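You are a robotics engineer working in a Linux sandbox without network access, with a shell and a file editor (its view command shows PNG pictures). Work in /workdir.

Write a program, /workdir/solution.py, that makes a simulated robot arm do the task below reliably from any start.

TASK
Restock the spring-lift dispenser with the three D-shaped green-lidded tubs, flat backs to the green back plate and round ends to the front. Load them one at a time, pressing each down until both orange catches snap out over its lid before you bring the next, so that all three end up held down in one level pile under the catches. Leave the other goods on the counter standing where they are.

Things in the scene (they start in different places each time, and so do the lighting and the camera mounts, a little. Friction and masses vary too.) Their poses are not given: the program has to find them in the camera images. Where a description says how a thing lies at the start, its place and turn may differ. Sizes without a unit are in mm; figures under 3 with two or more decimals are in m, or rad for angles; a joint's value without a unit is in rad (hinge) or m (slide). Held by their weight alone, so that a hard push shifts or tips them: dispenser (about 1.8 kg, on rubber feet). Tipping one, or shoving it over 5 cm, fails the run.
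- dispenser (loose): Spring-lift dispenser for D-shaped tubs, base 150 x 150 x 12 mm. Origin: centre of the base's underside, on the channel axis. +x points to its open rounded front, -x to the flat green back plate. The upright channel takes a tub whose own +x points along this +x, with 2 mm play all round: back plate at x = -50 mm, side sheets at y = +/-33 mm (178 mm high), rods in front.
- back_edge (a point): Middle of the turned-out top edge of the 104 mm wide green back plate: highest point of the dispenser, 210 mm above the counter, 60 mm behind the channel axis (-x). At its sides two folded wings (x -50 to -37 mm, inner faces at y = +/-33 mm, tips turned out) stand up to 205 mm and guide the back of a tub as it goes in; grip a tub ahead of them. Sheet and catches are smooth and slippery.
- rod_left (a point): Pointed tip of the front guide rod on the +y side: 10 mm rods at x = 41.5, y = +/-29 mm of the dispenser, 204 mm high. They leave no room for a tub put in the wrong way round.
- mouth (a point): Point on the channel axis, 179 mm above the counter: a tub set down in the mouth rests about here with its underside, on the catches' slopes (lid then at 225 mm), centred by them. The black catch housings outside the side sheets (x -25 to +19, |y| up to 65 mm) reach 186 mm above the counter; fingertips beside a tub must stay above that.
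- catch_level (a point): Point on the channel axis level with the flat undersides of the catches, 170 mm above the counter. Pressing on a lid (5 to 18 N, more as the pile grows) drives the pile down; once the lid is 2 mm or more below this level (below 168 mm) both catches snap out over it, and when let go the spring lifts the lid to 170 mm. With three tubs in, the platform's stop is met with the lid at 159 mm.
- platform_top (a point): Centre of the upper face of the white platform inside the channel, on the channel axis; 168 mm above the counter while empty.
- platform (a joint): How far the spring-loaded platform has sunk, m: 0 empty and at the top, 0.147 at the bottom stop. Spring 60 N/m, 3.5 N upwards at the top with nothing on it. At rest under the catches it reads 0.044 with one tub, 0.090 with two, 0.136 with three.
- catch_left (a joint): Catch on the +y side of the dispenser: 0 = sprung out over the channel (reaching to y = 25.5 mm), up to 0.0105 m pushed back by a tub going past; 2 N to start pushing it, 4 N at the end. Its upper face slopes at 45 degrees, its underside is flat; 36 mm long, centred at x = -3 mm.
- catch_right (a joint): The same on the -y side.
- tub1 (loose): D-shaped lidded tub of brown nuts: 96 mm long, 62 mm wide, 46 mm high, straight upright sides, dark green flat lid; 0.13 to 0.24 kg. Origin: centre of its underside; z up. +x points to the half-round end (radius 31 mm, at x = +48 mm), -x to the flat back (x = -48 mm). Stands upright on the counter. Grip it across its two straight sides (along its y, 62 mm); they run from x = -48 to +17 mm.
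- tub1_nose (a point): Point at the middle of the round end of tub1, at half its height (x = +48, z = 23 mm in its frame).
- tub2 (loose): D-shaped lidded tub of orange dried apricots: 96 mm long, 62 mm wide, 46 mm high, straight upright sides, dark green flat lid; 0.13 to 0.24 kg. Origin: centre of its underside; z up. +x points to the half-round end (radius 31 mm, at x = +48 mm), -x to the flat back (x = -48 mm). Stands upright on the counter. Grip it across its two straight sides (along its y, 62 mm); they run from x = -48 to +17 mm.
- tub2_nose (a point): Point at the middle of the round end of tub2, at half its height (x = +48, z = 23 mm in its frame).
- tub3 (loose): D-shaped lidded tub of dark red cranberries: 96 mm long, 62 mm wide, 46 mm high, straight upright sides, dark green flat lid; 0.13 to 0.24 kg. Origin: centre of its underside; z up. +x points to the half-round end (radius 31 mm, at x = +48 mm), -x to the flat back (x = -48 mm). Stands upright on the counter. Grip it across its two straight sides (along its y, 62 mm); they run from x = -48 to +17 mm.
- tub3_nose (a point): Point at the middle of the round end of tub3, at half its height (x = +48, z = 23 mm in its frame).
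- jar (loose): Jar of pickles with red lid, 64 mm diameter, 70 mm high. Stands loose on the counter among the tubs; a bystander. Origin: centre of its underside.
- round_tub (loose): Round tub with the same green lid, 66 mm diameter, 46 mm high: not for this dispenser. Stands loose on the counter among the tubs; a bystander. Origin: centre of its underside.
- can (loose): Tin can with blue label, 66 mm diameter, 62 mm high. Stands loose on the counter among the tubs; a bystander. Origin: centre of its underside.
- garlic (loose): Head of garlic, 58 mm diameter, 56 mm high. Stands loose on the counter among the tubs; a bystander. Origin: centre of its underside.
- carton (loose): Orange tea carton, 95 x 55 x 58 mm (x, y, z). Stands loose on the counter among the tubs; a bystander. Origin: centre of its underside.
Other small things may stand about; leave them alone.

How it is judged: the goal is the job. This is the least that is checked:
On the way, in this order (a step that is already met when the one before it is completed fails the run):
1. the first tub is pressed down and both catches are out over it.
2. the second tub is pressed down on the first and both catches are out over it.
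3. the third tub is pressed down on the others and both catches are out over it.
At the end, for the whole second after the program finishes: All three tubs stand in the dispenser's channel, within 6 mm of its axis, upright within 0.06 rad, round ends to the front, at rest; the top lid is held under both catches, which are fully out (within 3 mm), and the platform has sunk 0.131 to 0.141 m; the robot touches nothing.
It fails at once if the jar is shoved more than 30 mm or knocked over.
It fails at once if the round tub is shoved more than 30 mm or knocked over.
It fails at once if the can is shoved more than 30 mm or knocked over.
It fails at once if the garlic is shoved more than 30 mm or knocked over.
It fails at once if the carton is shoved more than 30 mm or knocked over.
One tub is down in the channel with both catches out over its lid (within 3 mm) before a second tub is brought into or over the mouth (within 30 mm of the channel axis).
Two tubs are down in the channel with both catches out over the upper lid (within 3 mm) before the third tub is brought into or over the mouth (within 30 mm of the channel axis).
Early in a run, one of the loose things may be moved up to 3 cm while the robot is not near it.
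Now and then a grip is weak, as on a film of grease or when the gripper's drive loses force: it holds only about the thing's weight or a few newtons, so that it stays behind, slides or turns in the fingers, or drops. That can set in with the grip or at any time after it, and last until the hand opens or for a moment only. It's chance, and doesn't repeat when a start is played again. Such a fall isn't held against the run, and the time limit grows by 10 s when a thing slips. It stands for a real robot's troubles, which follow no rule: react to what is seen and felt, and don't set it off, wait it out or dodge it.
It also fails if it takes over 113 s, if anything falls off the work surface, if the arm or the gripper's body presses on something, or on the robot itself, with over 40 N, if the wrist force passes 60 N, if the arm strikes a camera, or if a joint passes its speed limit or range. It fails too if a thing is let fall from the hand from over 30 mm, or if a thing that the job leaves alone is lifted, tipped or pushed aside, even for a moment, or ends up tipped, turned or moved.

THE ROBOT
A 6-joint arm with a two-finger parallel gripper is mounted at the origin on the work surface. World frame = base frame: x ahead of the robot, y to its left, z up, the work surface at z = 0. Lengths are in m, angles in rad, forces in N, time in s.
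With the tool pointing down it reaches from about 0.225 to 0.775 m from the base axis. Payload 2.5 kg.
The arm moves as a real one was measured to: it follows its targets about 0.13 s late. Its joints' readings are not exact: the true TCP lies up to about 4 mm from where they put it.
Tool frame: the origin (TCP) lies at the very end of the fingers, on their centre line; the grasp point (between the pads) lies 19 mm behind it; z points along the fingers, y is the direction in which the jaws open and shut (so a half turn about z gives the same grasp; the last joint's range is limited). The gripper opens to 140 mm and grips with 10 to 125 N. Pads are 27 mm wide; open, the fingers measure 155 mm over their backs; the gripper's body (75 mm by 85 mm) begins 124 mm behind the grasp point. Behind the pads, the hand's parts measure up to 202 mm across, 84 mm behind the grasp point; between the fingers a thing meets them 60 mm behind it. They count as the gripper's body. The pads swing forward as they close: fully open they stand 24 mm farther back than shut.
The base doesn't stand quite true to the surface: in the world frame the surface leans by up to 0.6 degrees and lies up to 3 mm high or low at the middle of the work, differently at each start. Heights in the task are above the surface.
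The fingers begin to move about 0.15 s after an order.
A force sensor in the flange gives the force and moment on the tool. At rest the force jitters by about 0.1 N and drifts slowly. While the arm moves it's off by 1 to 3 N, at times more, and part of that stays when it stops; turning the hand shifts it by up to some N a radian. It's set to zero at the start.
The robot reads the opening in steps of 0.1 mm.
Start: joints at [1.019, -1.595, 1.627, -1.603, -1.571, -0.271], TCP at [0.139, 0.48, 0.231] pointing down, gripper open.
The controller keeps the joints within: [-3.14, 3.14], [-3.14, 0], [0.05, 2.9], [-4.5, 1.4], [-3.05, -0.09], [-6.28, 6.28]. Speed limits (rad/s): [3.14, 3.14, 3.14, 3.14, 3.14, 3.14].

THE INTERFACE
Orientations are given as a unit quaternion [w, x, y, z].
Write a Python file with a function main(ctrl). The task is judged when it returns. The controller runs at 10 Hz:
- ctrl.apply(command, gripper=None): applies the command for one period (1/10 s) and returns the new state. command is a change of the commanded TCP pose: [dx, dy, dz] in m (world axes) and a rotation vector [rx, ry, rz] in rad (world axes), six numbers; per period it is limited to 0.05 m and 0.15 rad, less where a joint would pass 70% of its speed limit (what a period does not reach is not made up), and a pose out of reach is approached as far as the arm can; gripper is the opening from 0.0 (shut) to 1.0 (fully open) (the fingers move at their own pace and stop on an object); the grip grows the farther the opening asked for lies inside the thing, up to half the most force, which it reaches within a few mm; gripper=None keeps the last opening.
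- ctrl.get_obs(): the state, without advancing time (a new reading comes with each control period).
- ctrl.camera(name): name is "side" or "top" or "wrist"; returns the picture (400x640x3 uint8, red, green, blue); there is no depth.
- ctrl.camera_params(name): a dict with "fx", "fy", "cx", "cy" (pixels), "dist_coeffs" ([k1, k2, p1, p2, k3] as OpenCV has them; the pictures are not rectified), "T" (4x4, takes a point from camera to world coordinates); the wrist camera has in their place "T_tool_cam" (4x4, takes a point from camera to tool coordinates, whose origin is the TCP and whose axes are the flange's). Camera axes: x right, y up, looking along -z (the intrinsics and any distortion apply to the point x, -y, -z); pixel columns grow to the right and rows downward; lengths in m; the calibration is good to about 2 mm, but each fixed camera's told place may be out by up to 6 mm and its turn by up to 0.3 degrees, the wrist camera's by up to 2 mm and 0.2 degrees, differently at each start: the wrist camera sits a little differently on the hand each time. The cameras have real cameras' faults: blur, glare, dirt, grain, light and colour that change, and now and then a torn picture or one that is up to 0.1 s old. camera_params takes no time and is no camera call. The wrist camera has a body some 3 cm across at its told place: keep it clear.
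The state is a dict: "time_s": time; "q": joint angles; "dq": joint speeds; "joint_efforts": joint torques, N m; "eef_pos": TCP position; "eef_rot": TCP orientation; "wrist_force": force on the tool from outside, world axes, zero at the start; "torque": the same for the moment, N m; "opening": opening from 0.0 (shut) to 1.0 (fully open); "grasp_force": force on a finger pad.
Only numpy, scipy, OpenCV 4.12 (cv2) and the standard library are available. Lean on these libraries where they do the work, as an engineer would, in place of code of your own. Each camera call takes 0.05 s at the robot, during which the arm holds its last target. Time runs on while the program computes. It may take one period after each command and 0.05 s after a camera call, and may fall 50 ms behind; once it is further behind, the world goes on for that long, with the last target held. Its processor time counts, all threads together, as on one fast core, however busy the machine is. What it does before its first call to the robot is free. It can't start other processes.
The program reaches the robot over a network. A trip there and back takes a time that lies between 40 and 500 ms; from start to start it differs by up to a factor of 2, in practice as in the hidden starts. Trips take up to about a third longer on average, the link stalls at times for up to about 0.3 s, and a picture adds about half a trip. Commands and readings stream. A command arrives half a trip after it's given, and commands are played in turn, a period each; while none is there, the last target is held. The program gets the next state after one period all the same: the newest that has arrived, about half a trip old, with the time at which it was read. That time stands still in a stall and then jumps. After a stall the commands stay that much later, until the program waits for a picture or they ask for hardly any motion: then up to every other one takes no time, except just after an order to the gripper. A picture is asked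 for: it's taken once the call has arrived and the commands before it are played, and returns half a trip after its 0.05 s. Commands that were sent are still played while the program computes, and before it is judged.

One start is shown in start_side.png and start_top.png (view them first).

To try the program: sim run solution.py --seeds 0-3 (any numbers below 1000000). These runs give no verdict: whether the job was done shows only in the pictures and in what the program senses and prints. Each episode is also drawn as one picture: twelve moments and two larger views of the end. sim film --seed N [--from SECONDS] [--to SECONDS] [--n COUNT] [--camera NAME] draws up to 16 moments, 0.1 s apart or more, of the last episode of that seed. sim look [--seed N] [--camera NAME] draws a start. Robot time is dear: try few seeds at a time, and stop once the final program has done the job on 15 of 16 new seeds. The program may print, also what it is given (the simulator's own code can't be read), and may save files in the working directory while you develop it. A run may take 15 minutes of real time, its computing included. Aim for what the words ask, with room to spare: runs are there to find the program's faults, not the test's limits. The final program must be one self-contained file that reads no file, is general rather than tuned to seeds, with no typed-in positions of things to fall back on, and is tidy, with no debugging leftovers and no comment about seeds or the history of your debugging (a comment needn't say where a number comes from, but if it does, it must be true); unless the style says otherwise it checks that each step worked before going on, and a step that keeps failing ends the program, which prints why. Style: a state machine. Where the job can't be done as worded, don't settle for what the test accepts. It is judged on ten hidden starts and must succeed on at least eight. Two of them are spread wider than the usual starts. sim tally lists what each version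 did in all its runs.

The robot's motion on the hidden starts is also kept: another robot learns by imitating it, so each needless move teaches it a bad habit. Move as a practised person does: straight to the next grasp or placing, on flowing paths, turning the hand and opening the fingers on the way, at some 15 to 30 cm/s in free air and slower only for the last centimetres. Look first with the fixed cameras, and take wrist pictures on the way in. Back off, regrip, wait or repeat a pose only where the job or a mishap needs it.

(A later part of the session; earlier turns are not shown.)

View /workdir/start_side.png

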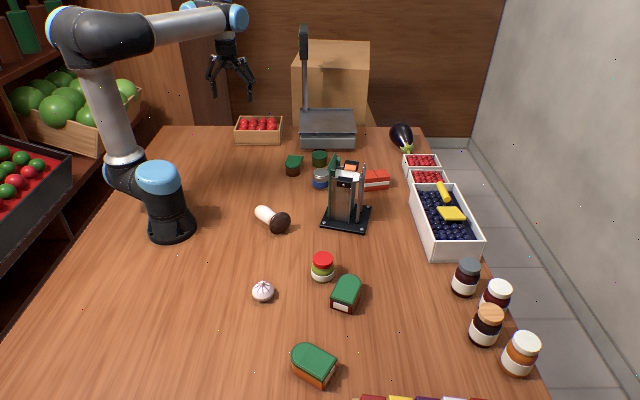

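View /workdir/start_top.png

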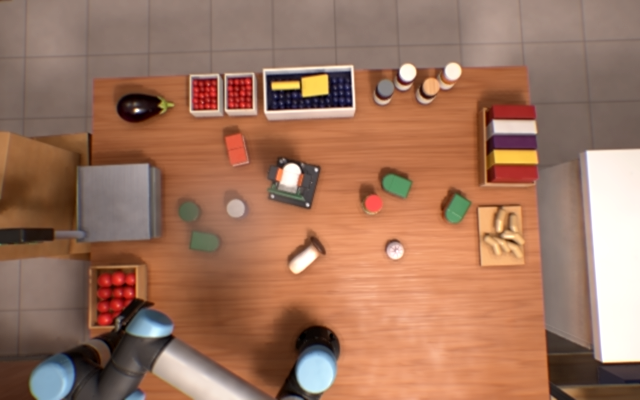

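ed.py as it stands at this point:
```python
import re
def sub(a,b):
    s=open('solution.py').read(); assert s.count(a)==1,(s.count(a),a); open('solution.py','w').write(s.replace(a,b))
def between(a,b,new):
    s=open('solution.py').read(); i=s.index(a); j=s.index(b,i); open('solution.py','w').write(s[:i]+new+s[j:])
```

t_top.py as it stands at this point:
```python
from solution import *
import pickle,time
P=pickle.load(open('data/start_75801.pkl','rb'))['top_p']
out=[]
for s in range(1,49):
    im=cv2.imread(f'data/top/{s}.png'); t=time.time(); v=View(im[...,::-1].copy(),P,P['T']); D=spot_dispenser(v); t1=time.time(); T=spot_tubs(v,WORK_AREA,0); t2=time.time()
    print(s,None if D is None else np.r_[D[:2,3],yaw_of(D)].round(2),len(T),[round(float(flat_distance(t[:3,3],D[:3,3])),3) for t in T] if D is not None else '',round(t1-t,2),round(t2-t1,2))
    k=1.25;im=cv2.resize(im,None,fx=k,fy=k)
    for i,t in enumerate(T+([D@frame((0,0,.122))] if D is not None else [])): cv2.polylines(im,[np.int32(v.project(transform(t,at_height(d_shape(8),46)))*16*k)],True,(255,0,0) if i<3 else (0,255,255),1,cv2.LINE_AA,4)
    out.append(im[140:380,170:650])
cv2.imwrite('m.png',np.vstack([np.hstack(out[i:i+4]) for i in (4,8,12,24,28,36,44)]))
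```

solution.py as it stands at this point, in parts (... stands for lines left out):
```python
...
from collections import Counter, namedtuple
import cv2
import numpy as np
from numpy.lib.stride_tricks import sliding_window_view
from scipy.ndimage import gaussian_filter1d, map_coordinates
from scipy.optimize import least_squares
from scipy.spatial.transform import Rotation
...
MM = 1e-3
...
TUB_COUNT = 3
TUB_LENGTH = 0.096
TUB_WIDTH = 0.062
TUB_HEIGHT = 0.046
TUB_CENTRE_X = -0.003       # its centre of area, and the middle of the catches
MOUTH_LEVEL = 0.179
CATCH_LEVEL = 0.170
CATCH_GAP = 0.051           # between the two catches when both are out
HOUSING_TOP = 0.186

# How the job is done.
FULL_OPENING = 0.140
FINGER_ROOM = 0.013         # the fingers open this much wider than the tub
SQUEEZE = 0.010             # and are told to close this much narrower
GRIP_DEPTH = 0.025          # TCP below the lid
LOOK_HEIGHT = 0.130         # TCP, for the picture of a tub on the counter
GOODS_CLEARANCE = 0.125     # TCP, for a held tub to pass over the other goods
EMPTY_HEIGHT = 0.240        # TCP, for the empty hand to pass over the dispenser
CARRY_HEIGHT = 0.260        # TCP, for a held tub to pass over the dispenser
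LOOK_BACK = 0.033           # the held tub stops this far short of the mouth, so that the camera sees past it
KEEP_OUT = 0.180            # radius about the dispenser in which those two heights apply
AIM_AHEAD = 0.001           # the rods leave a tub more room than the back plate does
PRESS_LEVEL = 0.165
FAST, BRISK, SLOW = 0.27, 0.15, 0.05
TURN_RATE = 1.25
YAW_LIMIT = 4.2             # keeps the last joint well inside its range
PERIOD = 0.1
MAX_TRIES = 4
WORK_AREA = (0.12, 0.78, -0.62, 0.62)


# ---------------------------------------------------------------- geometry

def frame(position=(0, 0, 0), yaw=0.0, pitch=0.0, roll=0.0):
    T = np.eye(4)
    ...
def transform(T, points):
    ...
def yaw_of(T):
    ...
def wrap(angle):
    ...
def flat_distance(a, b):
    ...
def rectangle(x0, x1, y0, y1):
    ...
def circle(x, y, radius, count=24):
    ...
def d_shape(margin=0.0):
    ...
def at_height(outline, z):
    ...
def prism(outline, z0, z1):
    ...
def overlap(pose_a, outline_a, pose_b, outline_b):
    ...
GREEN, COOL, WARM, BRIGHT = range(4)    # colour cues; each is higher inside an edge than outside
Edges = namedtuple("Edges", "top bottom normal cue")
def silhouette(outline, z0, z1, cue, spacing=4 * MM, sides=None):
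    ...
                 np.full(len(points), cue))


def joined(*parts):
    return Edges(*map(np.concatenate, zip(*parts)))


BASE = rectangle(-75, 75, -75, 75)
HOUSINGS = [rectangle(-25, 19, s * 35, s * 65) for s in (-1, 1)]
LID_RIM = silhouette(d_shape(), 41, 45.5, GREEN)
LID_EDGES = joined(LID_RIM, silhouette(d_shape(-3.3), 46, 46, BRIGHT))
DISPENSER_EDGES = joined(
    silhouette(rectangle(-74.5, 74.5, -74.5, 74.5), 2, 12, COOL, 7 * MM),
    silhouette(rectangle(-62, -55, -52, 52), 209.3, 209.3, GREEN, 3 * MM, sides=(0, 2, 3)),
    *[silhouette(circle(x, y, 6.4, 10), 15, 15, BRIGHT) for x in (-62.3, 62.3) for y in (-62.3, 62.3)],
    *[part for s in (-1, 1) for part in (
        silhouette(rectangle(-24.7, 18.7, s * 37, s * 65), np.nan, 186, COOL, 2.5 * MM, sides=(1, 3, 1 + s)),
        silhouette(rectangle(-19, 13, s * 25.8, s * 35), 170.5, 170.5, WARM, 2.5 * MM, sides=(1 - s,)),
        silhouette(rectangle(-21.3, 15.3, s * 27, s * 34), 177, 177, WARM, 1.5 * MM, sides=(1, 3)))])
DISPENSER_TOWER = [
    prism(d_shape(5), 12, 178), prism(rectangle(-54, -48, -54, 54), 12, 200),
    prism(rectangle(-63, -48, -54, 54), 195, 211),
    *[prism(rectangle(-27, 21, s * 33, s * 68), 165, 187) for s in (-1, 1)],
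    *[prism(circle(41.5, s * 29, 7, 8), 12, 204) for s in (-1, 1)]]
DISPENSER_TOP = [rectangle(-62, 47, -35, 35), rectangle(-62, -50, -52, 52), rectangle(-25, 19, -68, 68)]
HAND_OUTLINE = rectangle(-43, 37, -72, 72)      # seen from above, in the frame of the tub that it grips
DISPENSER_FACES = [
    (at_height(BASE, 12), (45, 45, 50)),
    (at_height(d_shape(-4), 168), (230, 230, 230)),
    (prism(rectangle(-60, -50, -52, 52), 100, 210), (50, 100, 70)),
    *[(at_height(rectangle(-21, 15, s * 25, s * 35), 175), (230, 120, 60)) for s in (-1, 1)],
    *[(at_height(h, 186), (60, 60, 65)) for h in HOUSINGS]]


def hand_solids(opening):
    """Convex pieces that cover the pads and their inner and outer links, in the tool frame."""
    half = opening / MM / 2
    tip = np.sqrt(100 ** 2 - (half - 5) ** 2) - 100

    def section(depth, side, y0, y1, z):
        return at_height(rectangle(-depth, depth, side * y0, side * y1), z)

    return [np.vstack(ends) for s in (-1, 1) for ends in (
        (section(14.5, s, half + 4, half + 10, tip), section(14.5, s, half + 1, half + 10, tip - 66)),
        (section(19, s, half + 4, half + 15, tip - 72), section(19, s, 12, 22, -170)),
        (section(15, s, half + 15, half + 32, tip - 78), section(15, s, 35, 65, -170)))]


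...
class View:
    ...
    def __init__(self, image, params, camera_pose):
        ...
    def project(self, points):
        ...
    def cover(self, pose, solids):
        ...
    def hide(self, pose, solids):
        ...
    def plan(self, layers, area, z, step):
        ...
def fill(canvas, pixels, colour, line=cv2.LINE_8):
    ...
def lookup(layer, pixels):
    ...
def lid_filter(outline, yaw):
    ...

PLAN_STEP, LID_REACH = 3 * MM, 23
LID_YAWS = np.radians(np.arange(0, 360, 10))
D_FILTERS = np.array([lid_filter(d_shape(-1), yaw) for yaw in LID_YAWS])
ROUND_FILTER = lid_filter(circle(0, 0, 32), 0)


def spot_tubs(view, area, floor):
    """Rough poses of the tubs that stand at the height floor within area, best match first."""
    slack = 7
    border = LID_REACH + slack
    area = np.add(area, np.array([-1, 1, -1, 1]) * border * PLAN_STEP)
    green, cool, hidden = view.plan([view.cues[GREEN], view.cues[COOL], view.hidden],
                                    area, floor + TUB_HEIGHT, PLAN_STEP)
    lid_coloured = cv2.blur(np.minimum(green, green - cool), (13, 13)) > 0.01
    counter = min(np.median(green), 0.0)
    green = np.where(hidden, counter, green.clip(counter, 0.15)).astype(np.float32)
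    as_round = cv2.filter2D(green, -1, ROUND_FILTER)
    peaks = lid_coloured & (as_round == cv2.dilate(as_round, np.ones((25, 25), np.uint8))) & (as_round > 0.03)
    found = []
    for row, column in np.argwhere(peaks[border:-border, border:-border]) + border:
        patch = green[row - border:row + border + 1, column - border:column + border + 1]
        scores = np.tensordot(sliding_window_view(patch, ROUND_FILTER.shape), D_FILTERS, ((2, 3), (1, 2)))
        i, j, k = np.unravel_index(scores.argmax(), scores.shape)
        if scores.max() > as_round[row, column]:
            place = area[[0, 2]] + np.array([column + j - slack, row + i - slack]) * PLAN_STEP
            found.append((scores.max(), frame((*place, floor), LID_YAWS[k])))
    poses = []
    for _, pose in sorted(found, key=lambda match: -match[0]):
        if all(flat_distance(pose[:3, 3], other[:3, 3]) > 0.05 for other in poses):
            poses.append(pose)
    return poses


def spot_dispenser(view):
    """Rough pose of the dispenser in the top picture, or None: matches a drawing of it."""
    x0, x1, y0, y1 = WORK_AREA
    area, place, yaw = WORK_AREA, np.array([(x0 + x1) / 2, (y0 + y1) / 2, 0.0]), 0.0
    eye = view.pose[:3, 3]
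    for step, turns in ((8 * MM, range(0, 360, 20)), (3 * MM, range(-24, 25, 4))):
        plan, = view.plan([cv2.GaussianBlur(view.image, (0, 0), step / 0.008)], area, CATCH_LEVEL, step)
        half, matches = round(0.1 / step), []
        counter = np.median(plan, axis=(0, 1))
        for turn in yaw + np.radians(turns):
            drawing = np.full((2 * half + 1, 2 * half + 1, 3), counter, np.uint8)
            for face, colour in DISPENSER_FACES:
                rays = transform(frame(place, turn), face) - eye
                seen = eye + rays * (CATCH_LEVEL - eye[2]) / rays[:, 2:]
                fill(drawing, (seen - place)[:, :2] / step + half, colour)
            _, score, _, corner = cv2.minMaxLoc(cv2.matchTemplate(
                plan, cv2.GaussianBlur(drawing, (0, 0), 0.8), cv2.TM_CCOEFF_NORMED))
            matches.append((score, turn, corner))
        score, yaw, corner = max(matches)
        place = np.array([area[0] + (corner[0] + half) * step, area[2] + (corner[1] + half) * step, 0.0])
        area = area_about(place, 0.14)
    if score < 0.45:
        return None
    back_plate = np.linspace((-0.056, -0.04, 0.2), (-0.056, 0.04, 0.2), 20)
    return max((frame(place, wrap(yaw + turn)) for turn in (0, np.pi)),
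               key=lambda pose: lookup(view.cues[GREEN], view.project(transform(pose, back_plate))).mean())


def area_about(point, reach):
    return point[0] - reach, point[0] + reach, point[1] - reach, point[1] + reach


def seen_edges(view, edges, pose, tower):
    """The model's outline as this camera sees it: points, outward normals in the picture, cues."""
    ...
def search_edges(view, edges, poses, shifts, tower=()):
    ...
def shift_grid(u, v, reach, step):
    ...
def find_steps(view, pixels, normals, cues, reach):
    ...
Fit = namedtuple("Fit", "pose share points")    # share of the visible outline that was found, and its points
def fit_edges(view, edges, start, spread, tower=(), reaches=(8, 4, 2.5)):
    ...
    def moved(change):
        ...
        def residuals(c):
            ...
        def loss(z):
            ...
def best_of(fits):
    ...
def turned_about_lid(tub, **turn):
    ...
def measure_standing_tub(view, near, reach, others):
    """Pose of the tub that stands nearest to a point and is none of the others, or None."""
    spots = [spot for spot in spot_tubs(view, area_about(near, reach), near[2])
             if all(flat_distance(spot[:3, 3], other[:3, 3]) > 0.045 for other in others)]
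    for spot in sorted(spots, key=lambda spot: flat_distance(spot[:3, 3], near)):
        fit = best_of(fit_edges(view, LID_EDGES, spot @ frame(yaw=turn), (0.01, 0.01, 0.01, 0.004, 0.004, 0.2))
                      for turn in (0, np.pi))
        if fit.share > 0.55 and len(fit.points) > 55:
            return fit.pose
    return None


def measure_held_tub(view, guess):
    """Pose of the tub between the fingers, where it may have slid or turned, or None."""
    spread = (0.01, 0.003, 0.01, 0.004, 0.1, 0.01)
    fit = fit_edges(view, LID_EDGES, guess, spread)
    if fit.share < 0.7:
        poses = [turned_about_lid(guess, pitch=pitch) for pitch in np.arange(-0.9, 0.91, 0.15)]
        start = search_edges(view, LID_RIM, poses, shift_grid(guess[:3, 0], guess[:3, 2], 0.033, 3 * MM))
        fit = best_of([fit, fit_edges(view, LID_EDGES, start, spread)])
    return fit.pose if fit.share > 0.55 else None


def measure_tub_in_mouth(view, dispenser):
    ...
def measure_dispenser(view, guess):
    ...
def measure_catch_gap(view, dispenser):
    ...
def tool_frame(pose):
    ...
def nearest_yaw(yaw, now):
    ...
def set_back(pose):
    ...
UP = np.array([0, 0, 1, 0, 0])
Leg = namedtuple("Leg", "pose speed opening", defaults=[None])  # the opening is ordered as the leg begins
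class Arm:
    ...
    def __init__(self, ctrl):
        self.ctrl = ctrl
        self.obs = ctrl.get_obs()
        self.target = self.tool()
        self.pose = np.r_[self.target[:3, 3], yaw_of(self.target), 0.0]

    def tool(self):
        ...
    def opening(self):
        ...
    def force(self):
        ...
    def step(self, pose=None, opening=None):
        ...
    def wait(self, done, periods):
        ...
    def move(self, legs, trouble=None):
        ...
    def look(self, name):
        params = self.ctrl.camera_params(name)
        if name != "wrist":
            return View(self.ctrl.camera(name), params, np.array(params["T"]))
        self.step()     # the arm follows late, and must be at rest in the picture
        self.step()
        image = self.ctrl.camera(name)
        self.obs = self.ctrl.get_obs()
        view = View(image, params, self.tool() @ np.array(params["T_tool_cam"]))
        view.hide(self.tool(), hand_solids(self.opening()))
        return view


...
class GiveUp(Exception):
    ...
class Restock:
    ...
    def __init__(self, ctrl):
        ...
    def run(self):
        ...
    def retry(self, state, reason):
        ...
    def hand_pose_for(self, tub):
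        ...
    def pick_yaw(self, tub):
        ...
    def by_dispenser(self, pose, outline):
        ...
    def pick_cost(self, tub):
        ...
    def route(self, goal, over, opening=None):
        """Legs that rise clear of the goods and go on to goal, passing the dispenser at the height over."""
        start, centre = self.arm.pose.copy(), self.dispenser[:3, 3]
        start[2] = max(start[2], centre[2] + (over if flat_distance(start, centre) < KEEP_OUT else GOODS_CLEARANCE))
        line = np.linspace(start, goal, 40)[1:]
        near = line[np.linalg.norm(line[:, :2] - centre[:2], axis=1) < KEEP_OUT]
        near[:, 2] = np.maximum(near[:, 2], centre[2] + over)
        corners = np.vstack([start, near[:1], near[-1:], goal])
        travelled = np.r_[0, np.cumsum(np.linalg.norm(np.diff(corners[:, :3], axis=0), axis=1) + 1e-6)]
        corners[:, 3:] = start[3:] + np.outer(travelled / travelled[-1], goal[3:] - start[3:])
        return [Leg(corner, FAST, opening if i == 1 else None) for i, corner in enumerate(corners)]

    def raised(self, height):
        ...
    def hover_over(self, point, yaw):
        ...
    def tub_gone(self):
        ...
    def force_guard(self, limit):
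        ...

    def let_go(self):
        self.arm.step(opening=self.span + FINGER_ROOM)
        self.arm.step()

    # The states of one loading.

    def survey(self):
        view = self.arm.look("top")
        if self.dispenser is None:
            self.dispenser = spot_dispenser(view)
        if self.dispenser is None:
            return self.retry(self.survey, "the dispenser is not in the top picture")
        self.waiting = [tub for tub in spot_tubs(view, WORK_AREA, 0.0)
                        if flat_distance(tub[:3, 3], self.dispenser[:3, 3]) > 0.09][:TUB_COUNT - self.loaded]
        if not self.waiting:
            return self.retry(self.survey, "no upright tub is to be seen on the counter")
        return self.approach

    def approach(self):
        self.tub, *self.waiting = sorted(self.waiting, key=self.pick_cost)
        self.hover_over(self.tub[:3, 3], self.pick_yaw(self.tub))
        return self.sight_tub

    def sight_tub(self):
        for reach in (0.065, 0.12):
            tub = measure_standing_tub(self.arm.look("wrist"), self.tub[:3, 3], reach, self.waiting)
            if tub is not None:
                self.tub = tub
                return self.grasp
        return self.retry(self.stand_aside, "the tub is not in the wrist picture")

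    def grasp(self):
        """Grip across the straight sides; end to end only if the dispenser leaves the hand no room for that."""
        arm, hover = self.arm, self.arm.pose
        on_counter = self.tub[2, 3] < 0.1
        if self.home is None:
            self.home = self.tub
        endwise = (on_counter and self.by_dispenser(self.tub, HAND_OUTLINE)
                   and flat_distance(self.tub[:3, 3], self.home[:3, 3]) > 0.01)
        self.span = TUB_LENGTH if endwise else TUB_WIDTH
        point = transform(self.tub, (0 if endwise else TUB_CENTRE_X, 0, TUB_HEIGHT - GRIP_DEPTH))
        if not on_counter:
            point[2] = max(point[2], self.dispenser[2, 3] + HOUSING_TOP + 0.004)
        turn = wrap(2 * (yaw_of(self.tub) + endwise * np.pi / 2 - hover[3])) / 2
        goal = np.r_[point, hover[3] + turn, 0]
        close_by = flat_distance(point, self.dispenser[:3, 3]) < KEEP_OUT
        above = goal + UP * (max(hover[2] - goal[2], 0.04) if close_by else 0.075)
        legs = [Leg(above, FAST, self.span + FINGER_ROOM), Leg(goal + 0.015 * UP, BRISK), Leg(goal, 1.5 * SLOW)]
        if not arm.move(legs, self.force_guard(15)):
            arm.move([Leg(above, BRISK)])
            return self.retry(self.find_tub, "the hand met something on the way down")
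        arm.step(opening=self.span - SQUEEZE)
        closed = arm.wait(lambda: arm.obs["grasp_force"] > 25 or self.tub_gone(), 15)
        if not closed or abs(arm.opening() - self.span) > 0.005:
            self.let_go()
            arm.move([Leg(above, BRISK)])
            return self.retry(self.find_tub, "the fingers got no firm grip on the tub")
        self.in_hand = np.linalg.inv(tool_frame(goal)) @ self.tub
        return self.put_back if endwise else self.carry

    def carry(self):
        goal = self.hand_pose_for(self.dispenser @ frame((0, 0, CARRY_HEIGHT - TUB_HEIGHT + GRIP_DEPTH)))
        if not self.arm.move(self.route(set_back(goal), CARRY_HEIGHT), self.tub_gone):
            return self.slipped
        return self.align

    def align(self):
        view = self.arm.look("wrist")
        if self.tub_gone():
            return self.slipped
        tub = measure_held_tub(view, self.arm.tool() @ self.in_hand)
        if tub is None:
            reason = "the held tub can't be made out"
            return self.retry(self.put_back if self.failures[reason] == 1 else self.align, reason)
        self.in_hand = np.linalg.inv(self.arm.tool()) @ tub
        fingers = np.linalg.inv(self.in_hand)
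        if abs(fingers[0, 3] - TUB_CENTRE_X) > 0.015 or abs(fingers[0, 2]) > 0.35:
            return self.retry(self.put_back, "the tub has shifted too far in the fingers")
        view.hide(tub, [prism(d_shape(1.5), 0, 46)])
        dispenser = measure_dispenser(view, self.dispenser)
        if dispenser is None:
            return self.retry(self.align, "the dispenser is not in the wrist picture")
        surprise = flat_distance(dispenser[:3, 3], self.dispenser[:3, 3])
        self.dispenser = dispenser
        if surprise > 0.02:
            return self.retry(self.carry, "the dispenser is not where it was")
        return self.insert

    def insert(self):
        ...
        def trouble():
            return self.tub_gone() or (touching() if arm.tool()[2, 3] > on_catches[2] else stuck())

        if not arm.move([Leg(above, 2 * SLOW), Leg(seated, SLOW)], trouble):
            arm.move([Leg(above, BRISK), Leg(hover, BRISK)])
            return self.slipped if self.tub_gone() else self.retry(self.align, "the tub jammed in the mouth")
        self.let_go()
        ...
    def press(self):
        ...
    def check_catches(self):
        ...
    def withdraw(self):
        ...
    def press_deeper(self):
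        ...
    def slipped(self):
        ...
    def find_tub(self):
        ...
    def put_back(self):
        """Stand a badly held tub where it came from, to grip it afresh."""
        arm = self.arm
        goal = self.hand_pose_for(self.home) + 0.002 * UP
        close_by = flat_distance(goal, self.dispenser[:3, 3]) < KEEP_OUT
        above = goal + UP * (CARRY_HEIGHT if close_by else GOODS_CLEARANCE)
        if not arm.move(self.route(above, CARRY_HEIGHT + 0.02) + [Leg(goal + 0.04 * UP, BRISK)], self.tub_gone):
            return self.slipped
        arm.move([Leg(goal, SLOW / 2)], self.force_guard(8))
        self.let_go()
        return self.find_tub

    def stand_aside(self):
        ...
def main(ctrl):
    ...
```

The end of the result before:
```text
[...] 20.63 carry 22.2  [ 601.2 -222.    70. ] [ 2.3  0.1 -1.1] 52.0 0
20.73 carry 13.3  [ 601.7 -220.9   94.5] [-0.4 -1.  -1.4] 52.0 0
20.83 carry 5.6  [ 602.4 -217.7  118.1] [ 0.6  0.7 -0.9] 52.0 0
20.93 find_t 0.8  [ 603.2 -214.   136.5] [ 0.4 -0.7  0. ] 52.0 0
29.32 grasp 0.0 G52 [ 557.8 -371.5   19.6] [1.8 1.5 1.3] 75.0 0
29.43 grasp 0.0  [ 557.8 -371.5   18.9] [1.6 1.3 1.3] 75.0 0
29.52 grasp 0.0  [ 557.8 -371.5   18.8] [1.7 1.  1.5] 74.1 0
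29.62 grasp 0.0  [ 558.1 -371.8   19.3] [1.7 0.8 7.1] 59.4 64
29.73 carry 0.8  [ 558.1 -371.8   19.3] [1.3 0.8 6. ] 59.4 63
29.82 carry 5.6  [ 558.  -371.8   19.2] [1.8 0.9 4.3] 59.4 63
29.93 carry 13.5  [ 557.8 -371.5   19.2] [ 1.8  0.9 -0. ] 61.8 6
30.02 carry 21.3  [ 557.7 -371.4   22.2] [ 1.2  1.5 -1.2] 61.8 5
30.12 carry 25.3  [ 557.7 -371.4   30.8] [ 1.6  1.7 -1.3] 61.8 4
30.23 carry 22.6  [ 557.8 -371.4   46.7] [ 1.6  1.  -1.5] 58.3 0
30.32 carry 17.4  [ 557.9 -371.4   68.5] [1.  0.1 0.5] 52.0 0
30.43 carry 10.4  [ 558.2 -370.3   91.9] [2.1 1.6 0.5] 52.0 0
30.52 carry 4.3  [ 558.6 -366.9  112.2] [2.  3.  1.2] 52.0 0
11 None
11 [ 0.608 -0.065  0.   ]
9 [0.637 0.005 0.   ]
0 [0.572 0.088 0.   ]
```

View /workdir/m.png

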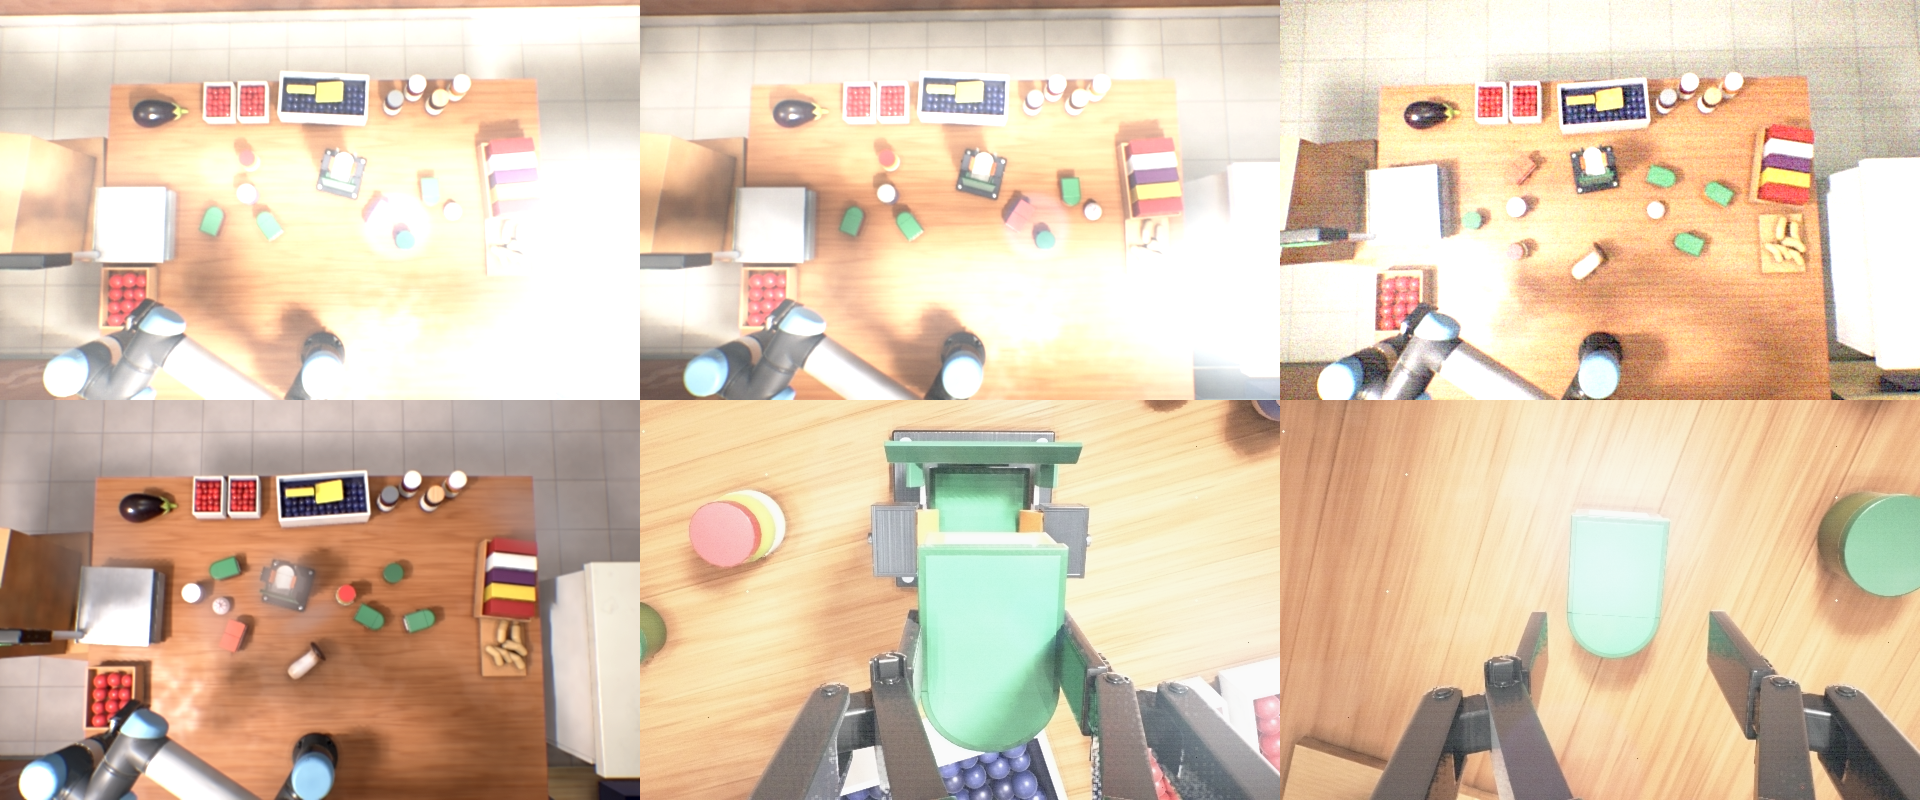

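```bash
cd /workdir; cp solution.py v1.py; python3 - <<'E'
from ed import *
between('def spot_dispenser','def area_about','''def spot_dispenser(view):
    """Rough pose of the dispenser in the top picture, or None: matches a drawing of it."""
    x0, x1, y0, y1 = WORK_AREA
    area = (x0, x1 + 0.1, y0, y1)
    place, yaw = np.array([(x0 + x1) / 2, (y0 + y1) / 2, 0.0]), 0.0
    eye = view.pose[:3, 3]
    cues = np.dstack([view.cues[GREEN], view.cues[COOL] / 2, view.cues[BRIGHT]])
    for step, turns in ((8 * MM, range(0, 360, 20)), (3 * MM, range(-24, 25, 4))):
        plan, = view.plan([cv2.GaussianBlur(cues, (0, 0), step / 0.008)], area, CATCH_LEVEL, step)
        half, matches = round(0.1 / step), []
        for turn in yaw + np.radians(turns):
            drawing = np.full((2 * half + 1, 2 * half + 1, 3), WOOD, np.float32)
            for face, colour in DISPENSER_FACES:
                rays = transform(frame(place, turn), face) - eye
                seen = eye + rays * (CATCH_LEVEL - eye[2]) / rays[:, 2:]
                fill(drawing, (seen - place)[:, :2] / step + half, colour)
            _, score, _, corner = cv2.minMaxLoc(cv2.matchTemplate(
                plan, cv2.GaussianBlur(drawing, (0, 0), 1.0), cv2.TM_CCOEFF_NORMED))
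            matches.append((score, turn, corner))
        score, yaw, corner = max(matches)
        place = np.array([area[0] + (corner[0] + half) * step, area[2] + (corner[1] + half) * step, 0.0])
        area = area_about(place, 0.14)
        back_plate = np.linspace((-0.056, -0.04, 0.2), (-0.056, 0.04, 0.2), 20)
        yaw = max(wrap(yaw), wrap(yaw + np.pi), key=lambda turn: lookup(
            view.cues[GREEN], view.project(transform(frame(place, turn), back_plate))).mean())
    return frame(place, yaw) if score > 0.5 else None


''')
between('DISPENSER_FACES = [','def hand_solids','''# A drawing of the dispenser; its colours are (green, cool, bright) values.
WOOD, BLACK = (-0.17, -0.14, 0.0), (0.0, 0.0, -0.2)
DISPENSER_FACES = [
    (at_height(rectangle(-75, 75, -75, 75), 12), BLACK),
    (at_height(d_shape(-4), 168), (0.0, 0.0, 0.15)),
    (prism(rectangle(-60, -50, -52, 52), 100, 210), (0.15, 0.03, -0.1)),
    *[(at_height(rectangle(-21, 15, s * 25, s * 36), 175), (-0.25, -0.2, 0.0)) for s in (-1, 1)],
    *[(at_height(rectangle(-25, 19, s * 37, s * 65), 186), BLACK) for s in (-1, 1)]]


''')
between('BASE = rect','LID_RIM =','')
sub('''        fit = best_of([fit, fit_edges(view, LID_EDGES, start, spread)])
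''','''        fit = best_of([fit, fit_edges(view, LID_EDGES, start, spread)])
    if abs(fit.pose[:3, 0] @ guess[:3, 2]) < 0.06:      # too small a turn to tell from none
        fit = fit_edges(view, LID_EDGES, turned_about_lid(fit.pose, pitch=fit.pose[:3, 0] @ guess[:3, 2]),
                        (0.01, 0.003, 0.01, 0.004, 0.004, 0.01), reaches=(4, 2.5))
''')
sub('''        view = View(image, params, self.tool() @''','''        if np.abs(self.obs["dq"]).max() < 0.02 and not np.allclose(self.tool(), self.target, atol=DRIFT):
            self.resync()
        view = View(image, params, self.tool() @''')
sub('''        self.target = self.tool()
        self.pose = np.r_[self.target[:3, 3], yaw_of(self.target), 0.0]
''','''        self.pose = np.zeros(5)
        self.resync()

    def resync(self):
        """Take the arm's pose as the target: the controller does not make up motion that it had to cut short."""
        self.target = self.tool()
        yaw = self.pose[3] + wrap(yaw_of(self.target) - self.pose[3])
        self.pose = np.r_[self.target[:3, 3], yaw, self.pose[4]]
''')
sub('''        if np.abs(self.obs["dq"]).max() < 0.02 and not np.allclose(self.tool(), self.target, atol=DRIFT):
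''','''        drift = np.abs(self.tool() - self.target)
        if np.abs(self.obs["dq"]).max() < 0.02 and (drift[:3, 3].max() > 0.002 or drift.max() > 0.01):
''')
between('        line = np.linspace(start, goal, 40)[1:]','        travelled =','''        corners = np.linspace(start, goal, 40)
        radii = np.linalg.norm(corners[:, :2], axis=1, keepdims=True)
        corners[:, :2] *= np.maximum(1, min(BASE_CLEARANCE, radii[0, 0], radii[-1, 0]) / radii)
        near = np.linalg.norm(corners[:, :2] - centre[:2], axis=1) < KEEP_OUT
        corners[near, 2] = np.maximum(corners[near, 2], centre[2] + over)
        fixed = np.unique(np.r_[0, np.flatnonzero(near), len(corners) - 1])
        corners[:, 2] = np.interp(np.arange(len(corners)), fixed, corners[fixed, 2])
''')
sub('AIM_AHEAD =','BASE_CLEARANCE = 0.330      # paths bend round the robot\'s base at this radius\nAIM_AHEAD =')
between('    def survey','    def approach','''    def survey(self):
        """Find the dispenser and the tubs with the top camera; the side camera helps if a tub is missing."""
        self.waiting = []
        wanted = TUB_COUNT - self.loaded
        for name in ("top", "top", "side"):
            view = self.arm.look(name)
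            if self.dispenser is None:
                self.dispenser = spot_dispenser(view)
            if self.dispenser is None:
                return self.retry(self.survey, "the dispenser is not in the top picture")
            view.hide(self.dispenser, [prism(rectangle(-70, 55, -65, 65), 0, 215)])
            for tub in spot_tubs(view, WORK_AREA, 0.0):
                if len(self.waiting) < wanted and is_new(tub, self.waiting) and np.hypot(*tub[:2, 3]) < MAX_REACH:
                    self.waiting.append(tub)
            if len(self.waiting) == wanted:
                break
        if not self.waiting:
            return self.retry(self.survey, "no upright tub is to be seen on the counter")
        return self.approach

''')
sub('WORK_AREA = ','MAX_REACH = 0.785\nWORK_AREA = ')
sub('if all(flat_distance(pose[:3, 3], other[:3, 3]) > 0.05 for other in poses):','if is_new(pose, poses):')
sub('''near[2])
             if all(flat_distance(spot[:3, 3], other[:3, 3]) > 0.045 for other in others)]''','''near[2]) if is_new(spot, others)]''')
sub('def spot_tubs','''def is_new(tub, others):
    return all(flat_distance(tub[:3, 3], other[:3, 3]) > 0.045 for other in others)


def spot_tubs''')
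sub('np.minimum(green, green - cool), (13, 13))','np.minimum(green, green - 0.8 * cool), (13, 13))')
sub('if surprise > 0.02:','if surprise > 0.035:')
between('    def carry','    def align','''    def carry(self):
        """Bring the tub to the mouth. If the grip feels weak early on the way, stand it back instead."""
        arm = self.arm

        def weak_early():
            hand = arm.tool()[:3, 3]
            return (arm.obs["grasp_force"] < FIRM_GRIP and hand[2] > self.home[2, 3] + 0.08
                    and flat_distance(hand, self.home[:3, 3]) < 0.03)

        goal = self.hand_pose_for(self.dispenser @ frame((0, 0, CARRY_HEIGHT - TUB_HEIGHT + GRIP_DEPTH)))
        if arm.move(self.route(set_back(goal), CARRY_HEIGHT), lambda: self.tub_gone() or weak_early()):
            return self.align
        return self.slipped if self.tub_gone() else self.retry(self.put_back, "the grip has gone weak")

''')
sub('arm.obs["grasp_force"] > 25','arm.obs["grasp_force"] > FIRM_GRIP')
sub('GRIP_DEPTH = ','FIRM_GRIP = 25.0            # N on a pad\nGRIP_DEPTH = ')
between('        goal = self.hand_pose_for(self.home)','        self.let_go()\n        return self.find_tub','''        goal = self.hand_pose_for(self.home) + 0.002 * UP
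        above = np.r_[goal[:2], arm.pose[2], goal[3:]]
        legs = [Leg(above, FAST)] if flat_distance(goal, arm.pose) < 0.03 else self.route(above, CARRY_HEIGHT)
        # Make sure that the tub is still held before the fingertips go below the level of a standing tub's lid.
        arm.move(legs + [Leg(goal + GRIP_DEPTH * UP, BRISK)], self.tub_gone)
        arm.wait(lambda: self.tub_gone() or abs(arm.tool()[2, 3] - arm.pose[2]) < 0.002, 10)
        if self.tub_gone():
            return self.slipped
        arm.move([Leg(goal, SLOW)], self.force_guard(10))
''')
sub('''        above = np.r_[goal[:2], arm.pose[2], goal[3:]]
''','''        above = np.r_[goal[:2], max(arm.pose[2], self.home[2, 3] + GOODS_CLEARANCE), goal[3:]]
''')
sub('''        legs = [Leg(above, FAST)] if flat_distance(goal, arm.pose) < 0.03 else self.route(above, CARRY_HEIGHT)
''','''        legs = self.route(above, GOODS_CLEARANCE if flat_distance(goal, arm.pose) < 0.03 else CARRY_HEIGHT)
''')
E
cat > t_top2.py <<'E'
import solution as S,pickle,glob
from solution import *
P=pickle.load(open('data/start_75801.pkl','rb'))['top_p']
sc=[];m0=cv2.minMaxLoc
def mm(a): r=m0(a); sc.append(r[1]); return r
cv2.minMaxLoc=mm
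def det(im,P,D=None):
    v=View(im,P,P['T']); sc.clear()
    if D is None: D=spot_dispenser(v)
    s=max(sc[-13:]+[0])
    if D is None: return None,[],s
    v.hide(D,[prism(rectangle(-70, 55, -65, 65), 0, 215)]); return D,[t for t in spot_tubs(v,WORK_AREA,0) if np.hypot(*t[:2,3])<MAX_REACH],s
I=[(s,cv2.imread(f'data/top/{s}.png')[...,::-1].copy(),P) for s in range(1,49)]+[(f,)+pickle.load(open(f,'rb'))['im'][0][1:3] for f in glob.glob('data/s[0-9]*.pkl')]
A=[]
for s,im,P in I:
    D,T,q=det(im,P); A.append((q,yaw_of(D),len(T)))
    if len(T)!=3 or abs(yaw_of(D))>.45 or q<.7: print(s,len(T),yaw_of(D),q,[t[:2,3].round(2) for t in T[3:]])
    for nm,f in dict(over=lambda a:a*1.5+30,haze=lambda a:a*.4+110,blue=lambda a:a*[.8,1,1.2],red=lambda a:a*[1.2,1,.8],dark=lambda a:a*.35).items():
        D2,T2,q=det(f(im.astype(float)).clip(0,255).astype(np.uint8),P)
        bad=D2 is None or flat_distance(D[:3,3],D2[:3,3])>.01 or abs(yaw_of(D)-yaw_of(D2))>.15
        if bad or len(T2)<3 or any(is_new(t,T[:3]) for t in T2[:3]): print('   ',s,nm,'DISP' if bad else '',len(T2),round(q,2))
print(np.min(A,0),np.max(A,0))
for f in glob.glob('data/start_*'):
    d=pickle.load(open(f,'rb')); D,T,_=det(d['top'][0],d['top_p']); print([t[:2,3].round(3) for t in T],[t[:2,3].round(3) for t in det(d['side'][0],d['side_p'],D)[1]])
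E
python3 t_top2.py
```

```text
    3 red DISP 5 0.65
    5 over  2 0.61
    5 blue  5 0.84
    7 over DISP 0 0.49
    9 over DISP 0 0.4
    11 over DISP 0 0.28
    12 over  2 0.63
    13 over  2 0.85
    13 red  2 0.88
    14 over DISP 0 0.45
    16 over  1 0.53
    16 red  2 0.82
    17 over  1 0.72
    18 over DISP 0 0.31
    29 over  2 0.61
    29 red  2 0.81
34 4 0.06981317007977328 0.7864726781845093 [array([0.14, 0.58])]
    34 over DISP 0 0.49
    36 over DISP 0 0.49
    37 over DISP 0 0.23
    39 over DISP 0 0.46
    40 over  2 0.74
    41 over  2 0.63
    45 over DISP 0 0.48
47 4 -0.20943951023931895 0.8613075613975525 [array([0.45, 0.56])]
    data/s9.pkl over DISP 0 0.35
    data/s3.pkl red DISP 4 0.66
Traceback (most recent call last):
  File "/workdir/t_top2.py", line 16, in <module>
    D,T,q=det(im,P); A.append((q,yaw_of(D),len(T)))
                                 ~~~~~~^^^
  File "/workdir/solution.py", line 69, in yaw_of
    return np.arctan2(T[1, 0], T[0, 0])
                      ~^^^^^^
TypeError: 'NoneType' object is not subscriptable
```

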